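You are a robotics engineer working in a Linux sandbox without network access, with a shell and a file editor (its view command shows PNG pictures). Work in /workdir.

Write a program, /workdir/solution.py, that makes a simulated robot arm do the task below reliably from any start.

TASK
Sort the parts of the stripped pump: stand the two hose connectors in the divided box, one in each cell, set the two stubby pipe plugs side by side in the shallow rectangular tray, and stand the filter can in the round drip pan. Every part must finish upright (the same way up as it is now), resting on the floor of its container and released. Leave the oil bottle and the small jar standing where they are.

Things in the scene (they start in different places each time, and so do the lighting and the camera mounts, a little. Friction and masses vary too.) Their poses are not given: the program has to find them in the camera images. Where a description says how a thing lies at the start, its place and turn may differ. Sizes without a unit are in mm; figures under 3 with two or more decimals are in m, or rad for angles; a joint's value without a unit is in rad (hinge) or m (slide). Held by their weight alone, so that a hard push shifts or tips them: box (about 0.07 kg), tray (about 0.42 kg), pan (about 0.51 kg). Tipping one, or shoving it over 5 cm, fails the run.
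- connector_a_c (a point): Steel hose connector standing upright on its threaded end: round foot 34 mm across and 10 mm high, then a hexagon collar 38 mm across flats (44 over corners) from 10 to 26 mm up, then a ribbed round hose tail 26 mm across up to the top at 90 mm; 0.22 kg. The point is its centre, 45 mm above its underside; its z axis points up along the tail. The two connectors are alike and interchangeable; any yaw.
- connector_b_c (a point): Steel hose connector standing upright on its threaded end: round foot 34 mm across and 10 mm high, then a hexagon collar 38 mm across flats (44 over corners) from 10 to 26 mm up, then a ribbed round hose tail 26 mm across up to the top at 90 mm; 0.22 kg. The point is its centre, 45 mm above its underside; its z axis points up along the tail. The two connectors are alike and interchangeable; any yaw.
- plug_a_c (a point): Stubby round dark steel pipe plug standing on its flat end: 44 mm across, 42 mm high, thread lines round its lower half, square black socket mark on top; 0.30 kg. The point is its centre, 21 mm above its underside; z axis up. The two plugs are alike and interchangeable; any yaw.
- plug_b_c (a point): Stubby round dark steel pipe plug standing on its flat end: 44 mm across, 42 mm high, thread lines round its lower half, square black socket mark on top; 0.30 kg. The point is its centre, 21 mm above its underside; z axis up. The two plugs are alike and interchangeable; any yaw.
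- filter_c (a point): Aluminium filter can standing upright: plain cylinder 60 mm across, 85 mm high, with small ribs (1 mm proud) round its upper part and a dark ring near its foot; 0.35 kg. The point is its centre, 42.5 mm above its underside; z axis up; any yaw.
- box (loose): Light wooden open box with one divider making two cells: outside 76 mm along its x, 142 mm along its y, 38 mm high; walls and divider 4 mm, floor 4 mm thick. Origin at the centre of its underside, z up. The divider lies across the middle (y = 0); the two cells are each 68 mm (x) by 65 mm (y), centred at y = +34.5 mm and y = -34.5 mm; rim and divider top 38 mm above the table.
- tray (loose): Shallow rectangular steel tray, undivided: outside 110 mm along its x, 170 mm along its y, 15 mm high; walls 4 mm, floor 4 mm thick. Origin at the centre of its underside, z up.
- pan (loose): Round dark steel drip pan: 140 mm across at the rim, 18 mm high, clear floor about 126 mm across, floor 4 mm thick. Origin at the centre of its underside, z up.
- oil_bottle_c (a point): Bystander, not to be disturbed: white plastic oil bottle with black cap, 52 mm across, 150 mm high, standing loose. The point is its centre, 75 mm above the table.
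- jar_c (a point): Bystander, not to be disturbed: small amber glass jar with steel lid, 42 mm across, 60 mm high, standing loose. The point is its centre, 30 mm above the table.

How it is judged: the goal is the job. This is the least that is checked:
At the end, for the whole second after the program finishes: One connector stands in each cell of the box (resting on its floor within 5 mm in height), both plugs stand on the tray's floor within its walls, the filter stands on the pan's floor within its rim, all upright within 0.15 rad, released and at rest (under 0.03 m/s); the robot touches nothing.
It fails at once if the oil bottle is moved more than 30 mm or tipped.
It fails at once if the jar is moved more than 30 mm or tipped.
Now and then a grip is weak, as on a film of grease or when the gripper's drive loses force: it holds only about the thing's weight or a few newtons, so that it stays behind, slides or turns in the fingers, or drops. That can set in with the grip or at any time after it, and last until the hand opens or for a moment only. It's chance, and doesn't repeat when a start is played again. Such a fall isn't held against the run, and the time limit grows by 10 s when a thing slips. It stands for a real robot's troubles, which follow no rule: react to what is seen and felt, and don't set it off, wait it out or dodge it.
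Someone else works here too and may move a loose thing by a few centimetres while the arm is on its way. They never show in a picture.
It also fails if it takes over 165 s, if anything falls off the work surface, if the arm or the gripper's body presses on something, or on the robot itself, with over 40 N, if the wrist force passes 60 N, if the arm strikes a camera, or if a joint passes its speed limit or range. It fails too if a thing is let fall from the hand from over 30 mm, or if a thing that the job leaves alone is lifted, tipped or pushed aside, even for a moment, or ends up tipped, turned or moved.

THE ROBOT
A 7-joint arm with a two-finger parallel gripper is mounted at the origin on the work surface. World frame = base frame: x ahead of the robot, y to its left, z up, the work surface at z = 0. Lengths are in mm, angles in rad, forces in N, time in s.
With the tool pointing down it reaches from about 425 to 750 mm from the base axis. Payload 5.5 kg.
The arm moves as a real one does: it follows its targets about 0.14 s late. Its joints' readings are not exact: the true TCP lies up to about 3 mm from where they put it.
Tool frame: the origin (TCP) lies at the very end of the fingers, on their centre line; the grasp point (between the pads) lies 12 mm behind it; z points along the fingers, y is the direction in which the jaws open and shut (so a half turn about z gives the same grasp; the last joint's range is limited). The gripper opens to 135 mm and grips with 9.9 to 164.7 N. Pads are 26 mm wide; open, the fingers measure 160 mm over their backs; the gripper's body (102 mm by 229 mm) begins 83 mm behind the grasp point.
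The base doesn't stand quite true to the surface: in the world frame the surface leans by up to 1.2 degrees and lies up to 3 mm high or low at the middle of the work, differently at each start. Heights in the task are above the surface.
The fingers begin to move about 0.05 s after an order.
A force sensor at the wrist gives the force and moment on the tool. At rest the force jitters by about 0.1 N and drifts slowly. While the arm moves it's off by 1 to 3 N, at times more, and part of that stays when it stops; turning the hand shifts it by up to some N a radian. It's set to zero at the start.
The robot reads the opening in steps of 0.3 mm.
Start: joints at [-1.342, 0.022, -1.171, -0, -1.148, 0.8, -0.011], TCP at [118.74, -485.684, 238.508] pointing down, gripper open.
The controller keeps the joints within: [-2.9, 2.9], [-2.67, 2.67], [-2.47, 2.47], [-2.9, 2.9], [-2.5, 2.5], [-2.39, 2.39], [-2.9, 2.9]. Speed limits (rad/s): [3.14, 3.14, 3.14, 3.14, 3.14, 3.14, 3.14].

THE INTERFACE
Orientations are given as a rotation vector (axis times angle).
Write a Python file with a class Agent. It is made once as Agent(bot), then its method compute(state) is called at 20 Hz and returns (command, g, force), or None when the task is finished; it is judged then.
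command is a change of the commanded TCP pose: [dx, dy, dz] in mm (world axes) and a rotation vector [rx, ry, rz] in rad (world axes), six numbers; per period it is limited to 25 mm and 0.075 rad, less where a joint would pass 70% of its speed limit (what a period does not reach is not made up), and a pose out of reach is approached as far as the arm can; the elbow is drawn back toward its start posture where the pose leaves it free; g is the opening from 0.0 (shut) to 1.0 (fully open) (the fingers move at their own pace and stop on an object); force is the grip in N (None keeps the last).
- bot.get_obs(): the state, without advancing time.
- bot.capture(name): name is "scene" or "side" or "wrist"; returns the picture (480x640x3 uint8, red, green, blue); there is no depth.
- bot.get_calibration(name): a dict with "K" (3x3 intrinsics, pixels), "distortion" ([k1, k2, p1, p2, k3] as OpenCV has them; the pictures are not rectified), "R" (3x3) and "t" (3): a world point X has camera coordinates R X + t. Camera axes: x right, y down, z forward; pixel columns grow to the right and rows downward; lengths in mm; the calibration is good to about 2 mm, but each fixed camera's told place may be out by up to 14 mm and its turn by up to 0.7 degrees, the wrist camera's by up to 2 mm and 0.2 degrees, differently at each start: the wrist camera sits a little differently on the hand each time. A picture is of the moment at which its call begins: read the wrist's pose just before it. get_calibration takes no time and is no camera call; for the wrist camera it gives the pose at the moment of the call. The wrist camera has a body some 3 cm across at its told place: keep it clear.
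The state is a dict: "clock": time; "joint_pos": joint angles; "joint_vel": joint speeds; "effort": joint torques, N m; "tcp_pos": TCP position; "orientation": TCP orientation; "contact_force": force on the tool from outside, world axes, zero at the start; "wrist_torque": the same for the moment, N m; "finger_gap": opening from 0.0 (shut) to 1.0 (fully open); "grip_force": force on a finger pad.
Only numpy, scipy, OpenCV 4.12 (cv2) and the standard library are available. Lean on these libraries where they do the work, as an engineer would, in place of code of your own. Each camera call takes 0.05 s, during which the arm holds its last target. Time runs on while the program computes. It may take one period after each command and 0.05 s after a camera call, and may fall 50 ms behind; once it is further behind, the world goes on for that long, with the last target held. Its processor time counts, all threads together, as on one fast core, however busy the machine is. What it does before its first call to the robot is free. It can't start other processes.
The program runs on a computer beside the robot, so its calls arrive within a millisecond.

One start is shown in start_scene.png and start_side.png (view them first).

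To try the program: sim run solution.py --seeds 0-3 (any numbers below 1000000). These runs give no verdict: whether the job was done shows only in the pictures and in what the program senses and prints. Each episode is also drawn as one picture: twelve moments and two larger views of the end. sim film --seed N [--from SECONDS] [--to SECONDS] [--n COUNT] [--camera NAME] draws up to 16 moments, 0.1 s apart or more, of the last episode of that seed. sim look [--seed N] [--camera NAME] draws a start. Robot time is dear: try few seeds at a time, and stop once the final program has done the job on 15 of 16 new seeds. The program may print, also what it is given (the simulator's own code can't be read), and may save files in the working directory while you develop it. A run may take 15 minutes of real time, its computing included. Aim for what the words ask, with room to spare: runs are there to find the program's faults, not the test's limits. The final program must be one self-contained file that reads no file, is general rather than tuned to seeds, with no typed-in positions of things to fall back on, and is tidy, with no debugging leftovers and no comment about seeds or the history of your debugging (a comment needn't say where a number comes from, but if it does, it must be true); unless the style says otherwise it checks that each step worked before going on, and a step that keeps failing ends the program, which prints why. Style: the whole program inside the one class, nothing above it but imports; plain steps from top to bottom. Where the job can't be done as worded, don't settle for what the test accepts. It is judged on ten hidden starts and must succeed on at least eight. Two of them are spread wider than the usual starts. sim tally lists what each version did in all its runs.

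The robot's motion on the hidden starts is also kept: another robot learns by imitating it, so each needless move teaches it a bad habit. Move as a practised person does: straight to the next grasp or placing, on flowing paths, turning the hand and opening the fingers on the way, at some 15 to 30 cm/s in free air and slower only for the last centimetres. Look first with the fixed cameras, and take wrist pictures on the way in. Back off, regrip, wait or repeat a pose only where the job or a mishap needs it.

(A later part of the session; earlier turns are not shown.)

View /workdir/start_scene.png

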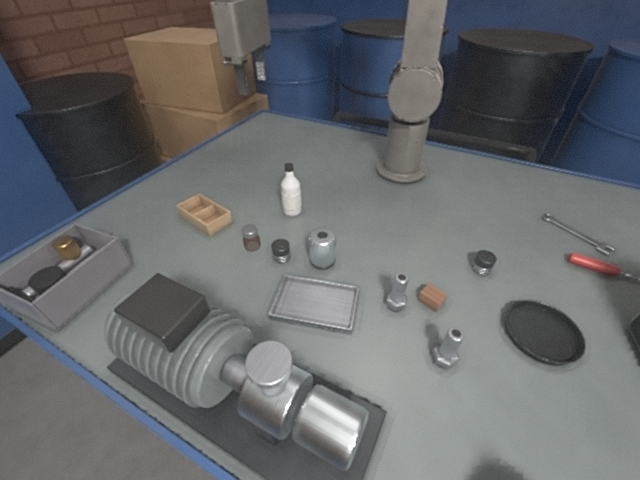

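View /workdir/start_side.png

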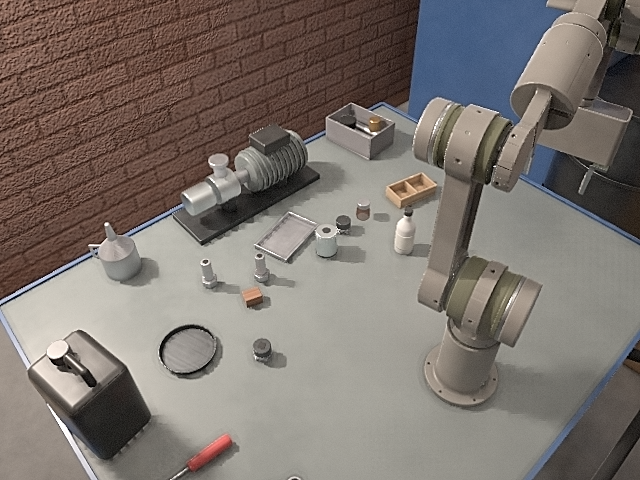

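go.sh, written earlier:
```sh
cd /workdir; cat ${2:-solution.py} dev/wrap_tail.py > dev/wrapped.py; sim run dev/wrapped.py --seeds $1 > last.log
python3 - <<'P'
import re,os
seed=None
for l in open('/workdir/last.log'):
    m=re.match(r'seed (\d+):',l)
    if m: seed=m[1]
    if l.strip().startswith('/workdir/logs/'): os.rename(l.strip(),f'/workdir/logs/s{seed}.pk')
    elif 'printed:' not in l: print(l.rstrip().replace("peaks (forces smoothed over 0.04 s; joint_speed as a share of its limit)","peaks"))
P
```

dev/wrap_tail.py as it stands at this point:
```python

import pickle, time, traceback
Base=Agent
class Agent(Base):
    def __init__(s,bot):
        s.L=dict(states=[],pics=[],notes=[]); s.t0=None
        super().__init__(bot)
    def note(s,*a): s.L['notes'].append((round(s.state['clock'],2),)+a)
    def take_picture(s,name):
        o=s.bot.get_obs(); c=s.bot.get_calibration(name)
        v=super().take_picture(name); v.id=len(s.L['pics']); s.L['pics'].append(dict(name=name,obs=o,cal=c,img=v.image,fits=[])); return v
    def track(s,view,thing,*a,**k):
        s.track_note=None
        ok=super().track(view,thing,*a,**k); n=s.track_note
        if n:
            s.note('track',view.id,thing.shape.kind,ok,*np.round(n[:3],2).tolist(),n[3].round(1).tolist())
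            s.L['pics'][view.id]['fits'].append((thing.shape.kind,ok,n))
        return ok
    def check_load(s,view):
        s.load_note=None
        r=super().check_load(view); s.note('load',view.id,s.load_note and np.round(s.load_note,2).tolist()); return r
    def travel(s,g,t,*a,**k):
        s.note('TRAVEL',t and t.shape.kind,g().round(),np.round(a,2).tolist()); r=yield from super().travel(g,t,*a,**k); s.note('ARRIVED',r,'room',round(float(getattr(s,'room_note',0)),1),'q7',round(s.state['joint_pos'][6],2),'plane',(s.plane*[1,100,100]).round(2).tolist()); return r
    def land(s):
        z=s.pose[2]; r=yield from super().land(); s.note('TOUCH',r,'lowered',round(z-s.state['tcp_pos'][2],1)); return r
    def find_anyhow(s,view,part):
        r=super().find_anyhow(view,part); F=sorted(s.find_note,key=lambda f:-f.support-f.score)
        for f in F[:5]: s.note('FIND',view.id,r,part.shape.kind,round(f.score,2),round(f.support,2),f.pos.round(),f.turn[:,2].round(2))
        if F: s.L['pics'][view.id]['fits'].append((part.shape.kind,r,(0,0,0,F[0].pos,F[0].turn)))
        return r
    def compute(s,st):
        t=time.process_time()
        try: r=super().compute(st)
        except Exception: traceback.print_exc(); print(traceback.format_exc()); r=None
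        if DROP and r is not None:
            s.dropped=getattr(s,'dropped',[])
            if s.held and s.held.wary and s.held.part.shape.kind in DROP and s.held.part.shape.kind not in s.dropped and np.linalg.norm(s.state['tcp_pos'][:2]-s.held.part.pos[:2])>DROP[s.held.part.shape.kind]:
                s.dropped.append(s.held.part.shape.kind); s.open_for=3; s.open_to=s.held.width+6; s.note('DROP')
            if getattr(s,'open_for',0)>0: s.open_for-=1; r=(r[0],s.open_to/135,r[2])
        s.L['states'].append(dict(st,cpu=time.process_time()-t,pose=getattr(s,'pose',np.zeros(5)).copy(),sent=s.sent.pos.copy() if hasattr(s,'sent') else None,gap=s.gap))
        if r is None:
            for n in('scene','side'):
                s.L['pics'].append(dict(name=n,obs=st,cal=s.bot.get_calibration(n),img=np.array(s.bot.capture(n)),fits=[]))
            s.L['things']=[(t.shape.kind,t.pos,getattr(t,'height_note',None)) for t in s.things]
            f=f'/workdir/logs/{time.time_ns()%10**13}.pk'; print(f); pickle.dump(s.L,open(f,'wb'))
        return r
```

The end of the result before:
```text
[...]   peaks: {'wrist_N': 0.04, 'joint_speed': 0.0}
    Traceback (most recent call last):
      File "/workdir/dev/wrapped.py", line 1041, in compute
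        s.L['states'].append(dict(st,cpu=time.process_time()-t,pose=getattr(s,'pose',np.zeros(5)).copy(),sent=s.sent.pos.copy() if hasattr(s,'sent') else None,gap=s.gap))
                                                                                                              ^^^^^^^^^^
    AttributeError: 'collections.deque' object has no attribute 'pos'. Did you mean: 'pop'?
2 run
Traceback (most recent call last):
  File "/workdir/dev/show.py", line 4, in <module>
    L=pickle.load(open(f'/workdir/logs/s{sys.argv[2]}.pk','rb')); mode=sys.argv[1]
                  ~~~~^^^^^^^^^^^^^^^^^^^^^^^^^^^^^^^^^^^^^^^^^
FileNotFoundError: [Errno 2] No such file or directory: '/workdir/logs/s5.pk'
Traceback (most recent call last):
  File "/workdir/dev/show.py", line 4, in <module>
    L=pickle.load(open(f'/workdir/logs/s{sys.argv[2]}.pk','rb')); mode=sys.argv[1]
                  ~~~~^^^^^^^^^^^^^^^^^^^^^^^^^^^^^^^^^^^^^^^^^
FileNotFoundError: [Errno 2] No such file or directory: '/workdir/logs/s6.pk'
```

```bash
cd /workdir; sed -i "s/sent=s.sent.pos.copy() if hasattr(s,'sent') else None,//" dev/wrap_tail.py; bash dev/go.sh 5-6 "connector=90"; python3 dev/show.py N 5;python3 dev/show.py N 6
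```

```text
seed 5: ran (34.14 s, 6.79 s of it while the program computed)
  peaks: {'wrist_N': 29.17, 'joint_speed': 0.6}
    10.8 s, connector: it slipped out of the fingers
    17.8 s, connector: the fingers closed to 1 mm, not on it
    25.1 s, connector: it lies ready to be stood up
    29.9 s, connector: the fingers closed to 1 mm, not on it
    Stopped at 31.6 s: there is no room to grip the toppled connector
seed 6: ran (9.75 s, 2.65 s of it while the program computed)
  peaks: {'wrist_N': 12.21, 'joint_speed': 0.32}
    5.8 s, connector: it slipped out of the fingers
    Stopped at 7.5 s: there is no room to grip the toppled connector
seed 5 drawn, picture: /workdir/pics/film_55_5.png
seed 6 drawn, picture: /workdir/pics/film_55_6.png
2 run
2.05 TRAVEL filter [ 428. -244.   50.] []
4.65 ARRIVED None room 35.0 q7 0.32 plane [-1.87, 0.37, 0.59]
4.95 TRAVEL pan [ 499. -364.   56.] []
6.55 ARRIVED None room 30.3 q7 0.77 plane [-2.58, 0.27, 1.54]
6.6 TOUCH None lowered -5.2
7.15 TRAVEL connector [463. -27.  49.] []
9.55 ARRIVED None room 47.0 q7 1.34 plane [-4.08, 1.7, 0.59]
9.85 TRAVEL box [ 598. -154.   62.] []
10.5 DROP
10.8 ARRIVED it slipped out of the fingers room 32.2 q7 1.17 plane [-4.05, 1.72, 0.59]
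11.25 TRAVEL None [ 596. -133.  240.] [[2.92, 0.0]]
12.75 ARRIVED None room 32.2 q7 0.02 plane [-4.05, 1.72, 0.59]
12.95 FIND 15 True connector 0.58 0.37 [445. -88.   3.] [ 0.5 -0.2  0.9]
12.95 FIND 15 True connector 0.51 0.39 [ 525. -115.   40.] [-0.9  0.3 -0.3]
12.95 FIND 15 True connector 0.57 0.33 [670. -76.   8.] [-0.5 -0.   0.8]
12.95 FIND 15 True connector 0.55 0.33 [661. -49.   9.] [-0.5 -0.3  0.8]
12.95 FIND 15 True connector 0.52 0.35 [440. -77.  15.] [ 0.9 -0.3  0.3]
12.95 TRAVEL connector [469. -98.  44.] [[2.77, -0.27]]
17.27 ARRIVED None room 32.2 q7 0.13 plane [-2.12, 1.76, 0.99]
18.18 TRAVEL None [452. -88. 240.] [[2.95, 0.0]]
19.32 ARRIVED None room 32.2 q7 -0.01 plane [-2.12, 1.76, 0.99]
19.52 FIND 22 True connector 0.59 0.46 [ 518. -107.   33.] [-0.9  0.3 -0.3]
19.52 FIND 22 True connector 0.55 0.49 [ 520. -106.   21.] [-0.9  0.3 -0.1]
19.52 FIND 22 True connector 0.53 0.35 [413. -61.  13.] [ 0.9 -0.3  0.3]
19.52 FIND 22 True connector 0.55 0.32 [445. -86.   9.] [ 0.6 -0.   0.8]
19.52 FIND 22 True connector 0.53 0.3 [520. -85.  41.] [-0.9  0.  -0.4]
19.52 TRAVEL connector [468. -90.   9.] [[2.82, 0.0]]
22.33 ARRIVED None room 32.2 q7 0.14 plane [-2.13, 1.81, 0.98]
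23.08 TRAVEL None [436. -39.  13.] [[3.05, 0.0]]
23.83 ARRIVED None room 32.2 q7 -0.0 plane [-2.13, 1.81, 0.98]
24.08 TOUCH None lowered -2.9
25.48 TRAVEL None [508. -45. 240.] [[3.05, 0.0]]
26.38 ARRIVED None room 32.2 q7 -0.01 plane [-2.13, 1.81, 0.98]
26.58 FIND 28 True connector 0.78 0.33 [659. -70.   9.] [-0.5  0.   0.8]
26.58 FIND 28 True connector 0.71 0.34 [658. -54.  10.] [-0.5 -0.1  0.8]
26.58 FIND 28 True connector 0.68 0.24 [414. -50.  -2.] [0. 0. 1.]
26.58 FIND 28 True connector 0.61 0.3 [ 638. -139.    9.] [-0.5  0.2  0.8]
26.58 FIND 28 True connector 0.56 0.32 [492. -49.  37.] [-0.9 -0.  -0.3]
26.58 TRAVEL connector [633. -67.  49.] [[3.06, 0.27]]
29.39 ARRIVED None room 32.2 q7 -0.03 plane [-2.15, 1.64, 0.99]
30.29 TRAVEL None [676. -66. 240.] [[3.04, 0.0]]
31.44 ARRIVED None room 32.2 q7 -0.01 plane [-2.15, 1.64, 0.99]
31.64 FIND 32 True connector 0.54 0.47 [778. -58.  23.] [-0.1 -1.   0.1]
31.64 FIND 32 True connector 0.51 0.46 [ 776. -159.   29.] [ 0.   1.  -0.1]
31.64 FIND 32 True connector 0.61 0.31 [583. -97.  -1.] [0. 0. 1.]
31.64 FIND 32 True connector 0.64 0.22 [ 526. -181.    8.] [0.5 0.3 0.8]
31.64 FIND 32 True connector 0.55 0.31 [ 665. -108.    9.] [-0.3  0.4  0.8]
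1.95 TRAVEL connector [ 418. -308.   55.] []
4.4 ARRIVED None room 52.3 q7 0.69 plane [0.99, -0.3, -0.61]
4.7 TRAVEL box [ 559. -321.   68.] []
5.4 DROP
5.75 ARRIVED it slipped out of the fingers room 42.4 q7 0.8 plane [1.04, -0.29, -0.65]
6.2 TRAVEL None [ 565. -330.  240.] [[2.61, 0.0]]
7.3 ARRIVED None room 42.4 q7 0.02 plane [1.04, -0.29, -0.65]
7.5 FIND 8 True connector 0.53 0.41 [ 607. -289.   23.] [-0.9 -0.3  0.3]
7.5 FIND 8 True connector 0.59 0.32 [ 583. -203.   24.] [ 0.3 -1.  -0. ]
7.5 FIND 8 True connector 0.53 0.37 [ 581. -205.   40.] [ 0.3 -0.9 -0.3]
7.5 FIND 8 True connector 0.52 0.37 [ 534. -327.   22.] [0.9 0.3 0.1]
7.5 FIND 8 True connector 0.56 0.32 [ 538. -327.   14.] [0.9 0.3 0.4]
```

```bash
cd /workdir; python3 dev/show.py p 6 5 10; cp m.png m0.png; python3 dev/show.py p 5 12.5 27; python3 dev/show.py s 5 6.2 6.8; python3 dev/show.py s 6 5.3 6
```

View /workdir/m0.png

View /workdir/m.png

```text
6.2 [ 503.  -363.6   87.7] [ 503.4 -366.9   72.5] [1.73, 0.0] [ 0.7 -1.1 -2.5] 59.6 28.0 3
6.25 [ 503.1 -364.4   85.5] [ 503.3 -366.3   61.8] [1.73, 0.0] [ 0.3  0.1 -4. ] 59.6 28.0 26
6.35 [ 503.8 -365.9   79.1] [ 503.3 -366.3   58.4] [1.73, 0.0] [ 0.8 -0.8 -3.5] 59.6 28.0 2
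6.4 [ 504.4 -366.6   74.4] [ 503.3 -366.3   55.7] [1.73, 0.0] [ 0.7  0.  -3.1] 59.6 28.0 2
6.45 [ 504.3 -367.1   69.1] [ 503.3 -366.3   53.6] [1.73, 0.0] [ 0.7 -0.7 -4.4] 59.6 28.0 2
6.5 [ 503.9 -367.1   64.2] [ 503.3 -366.3   52.2] [1.73, 0.0] [ 1.3 -0.6 -4.4] 59.6 28.0 2
6.55 [ 503.5 -366.9   60.2] [ 503.3 -366.3   51.3] [1.73, 0.0] [ 0.  -0.3 -4.4] 59.6 28.0 1
6.6 [ 503.4 -366.8   57.4] [ 503.3 -366.3   57.4] [1.73, 0.0] [-0.   0.2  2.7] 59.6 28.0 1
6.65 [ 503.5 -366.9   55.6] [ 503.3 -366.3   57.4] [1.73, 0.0] [-0.6 -0.4  2.9] 59.6 28.0 0
6.7 [ 503.6 -367.    55.3] [ 503.3 -366.3   57.4] [1.73, 0.0] [ 0.5 -0.2  0.7] 63.8 0.0 1
6.75 [ 503.5 -366.9   55.2] [ 503.3 -366.3   60. ] [1.73, 0.0] [ 0.3 -0.6 -0.5] 72.1 0.0 1
6.8 [ 503.5 -366.9   55.2] [ 503.3 -366.3   65.2] [1.73, 0.0] [-0.1 -0.1 -0.7] 80.4 0.0 0
5.3 [ 478.2 -310.4  124.7] [ 518.8 -315.3  140. ] [1.81, 0.0] [-1.1  0.7 -2.5] 25.5 28.0 2
5.35 [ 489.3 -312.1  129.4] [ 528.1 -316.6  140.9] [1.81, 0.0] [ 0.6  0.  -2.5] 25.5 28.0 2
5.4 [ 500.8 -313.9  132.6] [ 535.9 -317.7  139.2] [1.81, 0.0] [ 1.2 -1.  -1.9] 25.5 28.0 3
5.45 [ 511.8 -315.5  134.8] [ 547.8 -319.5  132.3] [1.81, 0.0] [ 0.9 -0.2 -1.4] 25.5 28.0 40
5.55 [ 531.3 -318.2  135.5] [ 551.1 -320.   129.2] [1.81, 0.0] [ 1.6 -0.7  2.4] 30.6 0.0 2
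5.6 [ 537.9 -319.1  134. ] [ 553.3 -320.4  126.8] [1.81, 0.0] [ 0.2 -0.2  1.7] 31.1 0.0 2
5.65 [ 543.6 -319.8  131.1] [ 554.7 -320.6  125.1] [1.81, 0.0] [0.8 0.5 0.4] 31.4 0.0 2
5.7 [ 547.9 -320.3  128.1] [ 555.6 -320.7  120.8] [1.81, 0.0] [ 0.2  0.5 -0.1] 27.0 0.0 2
5.75 [ 550.7 -320.5  125.8] [ 555.6 -320.7  119.1] [1.81, 0.0] [-0.4  0.3  0.2] 19.0 0.0 1
5.8 [ 552.7 -320.7  123.7] [ 555.6 -320.7  120. ] [1.81, 0.0] [-0.1 -0.4  0.1] 9.8 0.0 1
5.85 [ 553.7 -320.7  121.5] [ 555.6 -320.7  123.4] [1.81, 0.0] [-0.1 -0.3 -0.6] 13.9 0.0 1
5.9 [ 554.  -320.6  120.1] [ 555.6 -320.7  129.5] [1.81, 0.0] [ 0.2  0.2 -0.8] 22.2 0.0 1
5.95 [ 554.6 -320.9  120.3] [ 555.6 -320.7  137.4] [1.81, 0.0] [-0.7  1.1 -1.6] 31.4 0.0 1
6.0 [ 555.6 -321.4  122.8] [ 555.6 -320.7  143.9] [1.81, 0.0] [-0.   0.2 -1.9] 41.2 0.0 0
```

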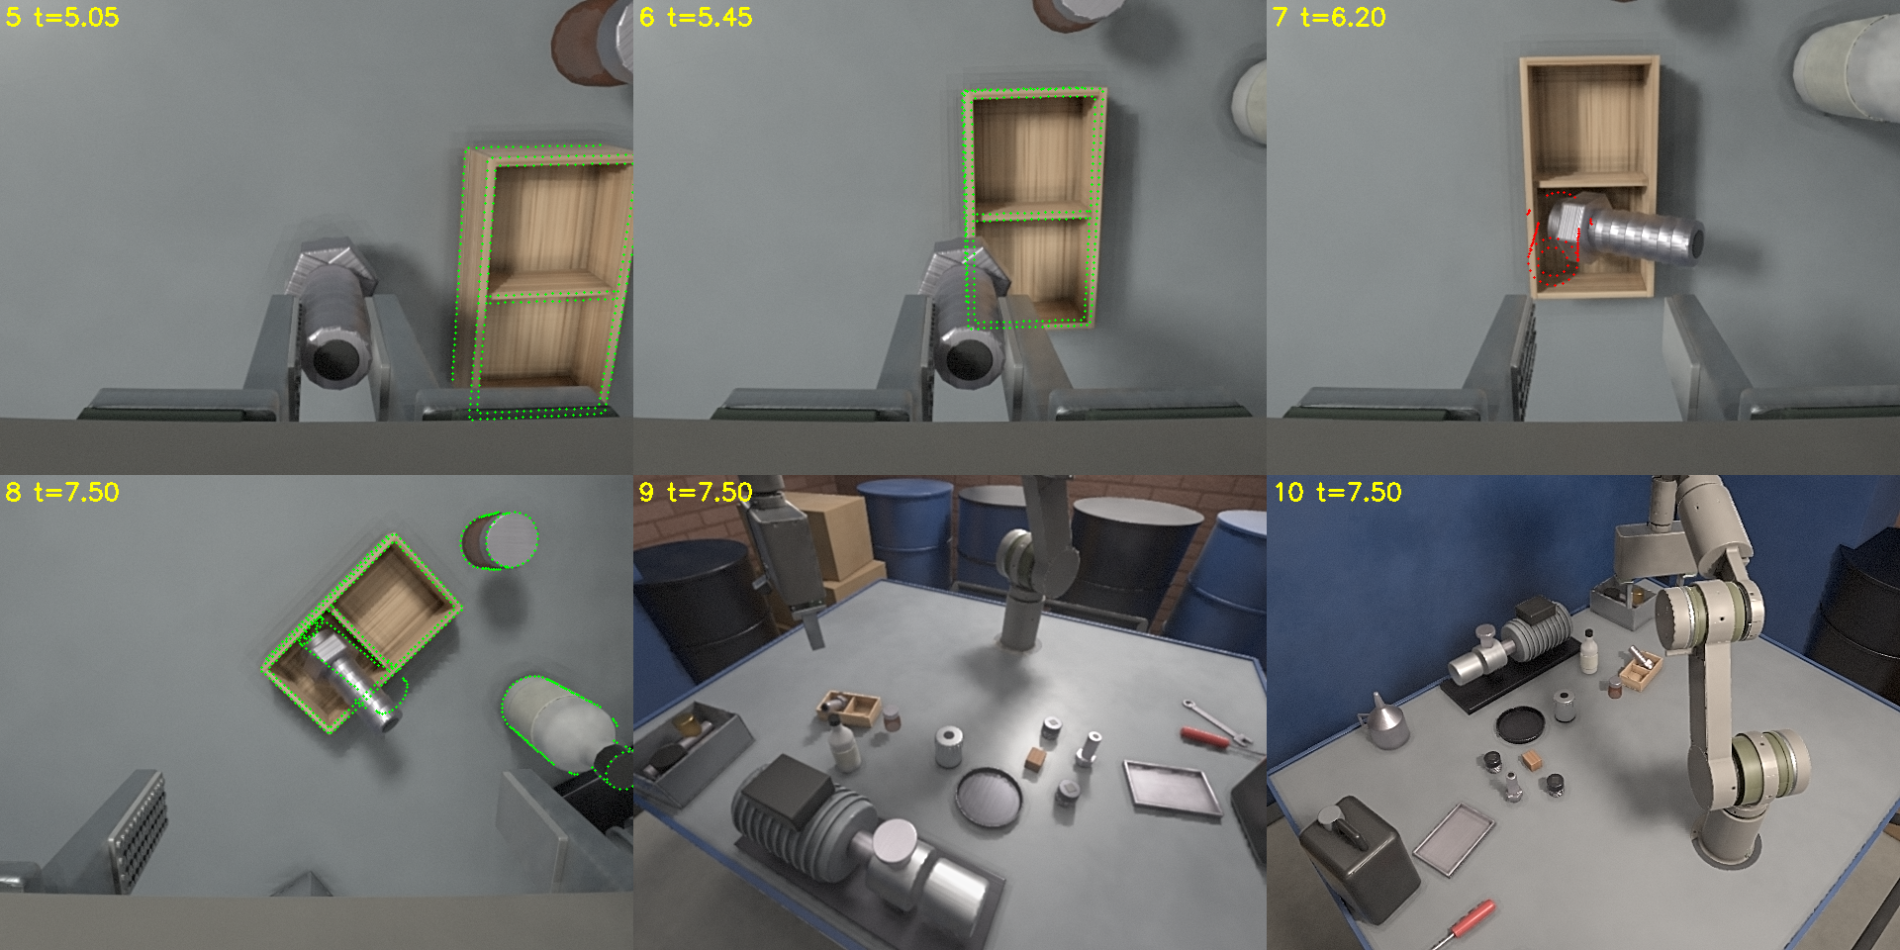

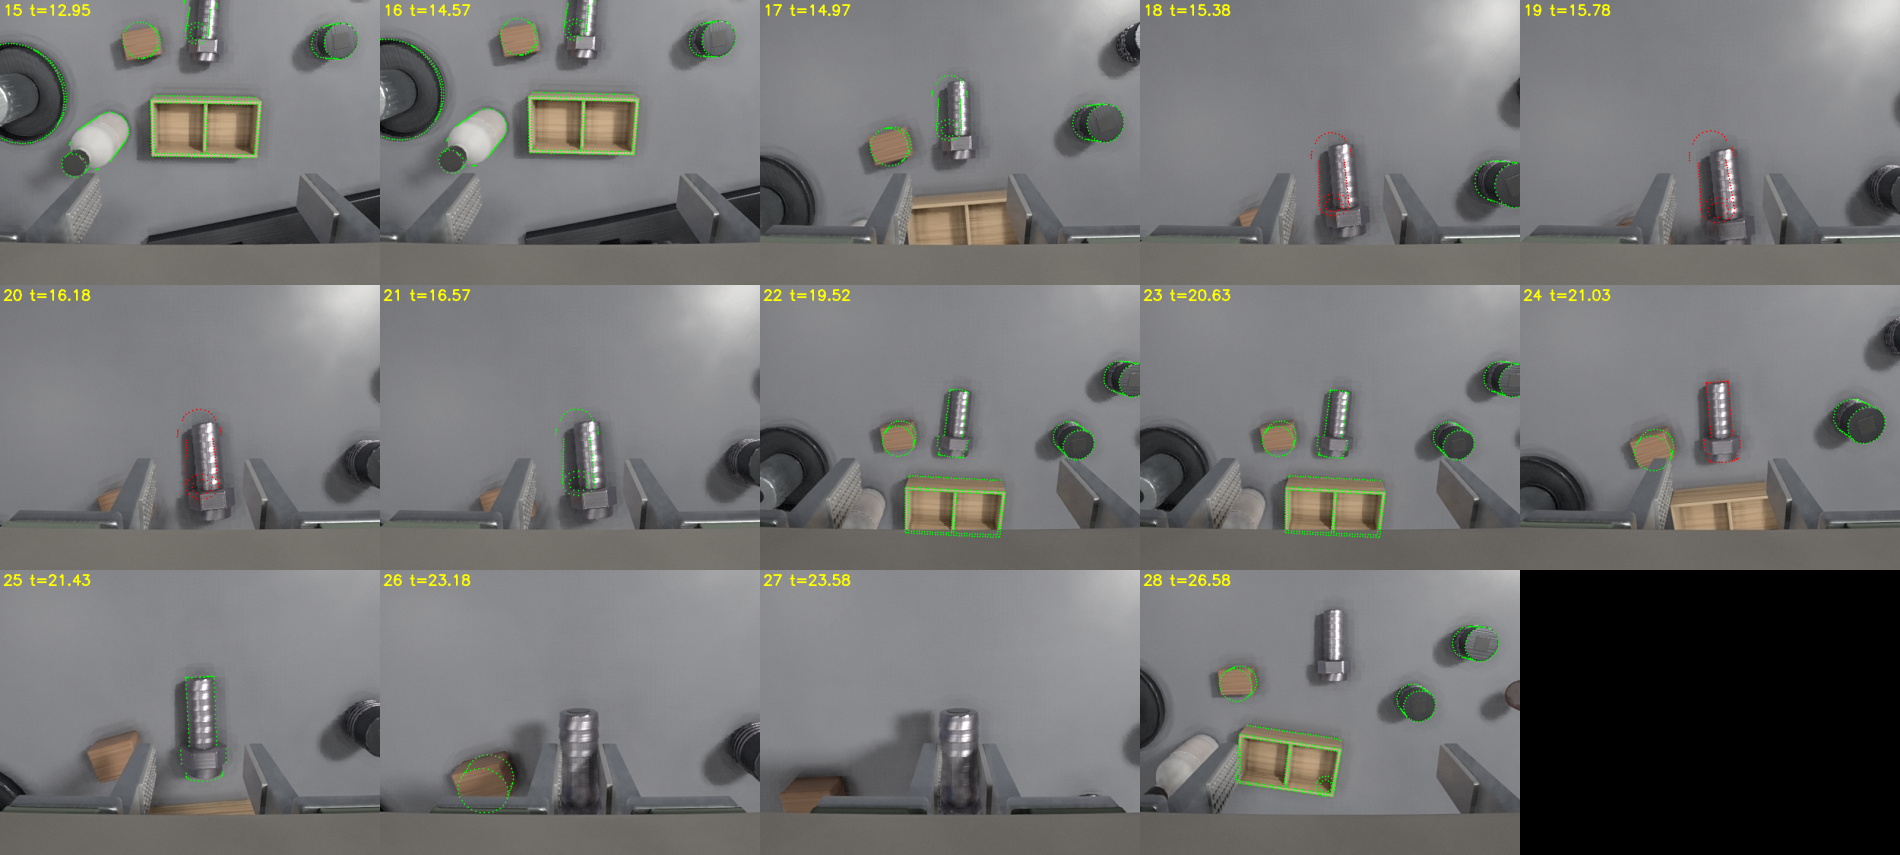

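```bash
cd /workdir; cat > dev/collect_tail.py <<'E'

import pickle,time
Base=Agent
class Agent(Base):
    def do_job(s):
        s.survey(); s.start_motion(); D=[]; s.drop=None
        while (step:=s.plan_next()) is not None:
            part,place=step
            t=yield from s.pick(part)
            if not t:
                s.drop=np.linalg.norm(s.spot(part.shape.kind,place)[:2]-part.pos[:2])*np.random.uniform(.3,.85)
                t=yield from s.put(part,place)
            at=s.held.last_at if s.held else part.pos[:2]; s.held=None; s.drop=None; s.gap=135
            part.pos[:2]=at; part.fits=[]
            yield from s.rise(s.pose[2]+10); yield from s.halt()
            P=[]
            for dr,dt,z in ((0,0,240),(40,70,200)):
                r=np.clip(np.hypot(*at)+dr,450,680); a=np.arctan2(at[1],at[0])+dt/r; over=np.array([r*np.cos(a),r*np.sin(a),z])
                yield from s.travel(lambda:over,None,(s.easy_yaw(over),0))
                for _ in range(3): yield from s.step(np.zeros(5))
                o=s.bot.get_obs(); c=s.bot.get_calibration('wrist'); P.append(dict(name='wrist',obs=o,cal=c,img=np.array(s.bot.capture('wrist'))))
            D.append(dict(kind=part.shape.kind,at=at,pics=P,plane=s.plane.copy(),clutter=s.clutter,things=[(t.shape.kind,t.pos.copy(),t.turn.copy()) for t in s.things if t is not part]))
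            part.place=place
            if len(D)==4: break
        pickle.dump(D,open(f'/workdir/data/drop{time.time_ns()%10**13}.pk','wb'))
    def compute(s,st):
        r=super().compute(st)
        if r and s.held and s.drop and np.linalg.norm(st['tcp_pos'][:2]-s.held.part.pos[:2])>s.drop: s.drop=None; s.open_for=2; s.open_to=s.held.width+3
        if r and getattr(s,'open_for',0)>0: s.open_for-=1; r=(r[0],s.open_to/135,r[2])
        return r
E
cat solution.py dev/collect_tail.py > dev/collect.py; sim run dev/collect.py --seeds 7-11 | grep -v drawn; python3 -c "
import pickle,glob,cv2,numpy as np
I=[]
for f in sorted(glob.glob('data/drop*')):
  for d in pickle.load(open(f,'rb')):
    im=d['pics'][0]['img'][:400,:,::-1].copy(); cv2.putText(im,f\"{len(I)} {d['kind']}\",(5,25),0,.8,(0,255,255),2); I.append(im)
while len(I)%3: I.append(I[0]*0)
cv2.imwrite('m.png',np.vstack([np.hstack(I[i:i+3]) for i in range(0,min(12,len(I)),3)]));cv2.imwrite('m0.png',np.vstack([np.hstack(I[i:i+3]) for i in range(12,len(I),3)]))"
```

View /workdir/m.png

View /workdir/m0.png

```text
seed 7: ran (30.52 s, 1.93 s of it while the program computed)
  peaks (forces smoothed over 0.04 s; joint_speed as a share of its limit): {'wrist_N': 29.61, 'joint_speed': 0.38}
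seed 8: ran (27.72 s, 1.97 s of it while the program computed)
  peaks (forces smoothed over 0.04 s; joint_speed as a share of its limit): {'wrist_N': 15.3, 'joint_speed': 0.33}; upsets: ['connector_a was moved 16 mm at 3.3 s']
seed 9: ran (28.92 s, 1.97 s of it while the program computed)
  peaks (forces smoothed over 0.04 s; joint_speed as a share of its limit): {'wrist_N': 52.07, 'joint_speed': 0.35}; upsets: ['connector_a was moved 22 mm at 14.1 s']
seed 10: ran (31.22 s, 1.77 s of it while the program computed)
  peaks (forces smoothed over 0.04 s; joint_speed as a share of its limit): {'wrist_N': 58.22, 'joint_speed': 0.33}
seed 11: ran (30.93 s, 1.93 s of it while the program computed)
  peaks (forces smoothed over 0.04 s; joint_speed as a share of its limit): {'wrist_N': 18.88, 'joint_speed': 0.49}
5 run
```

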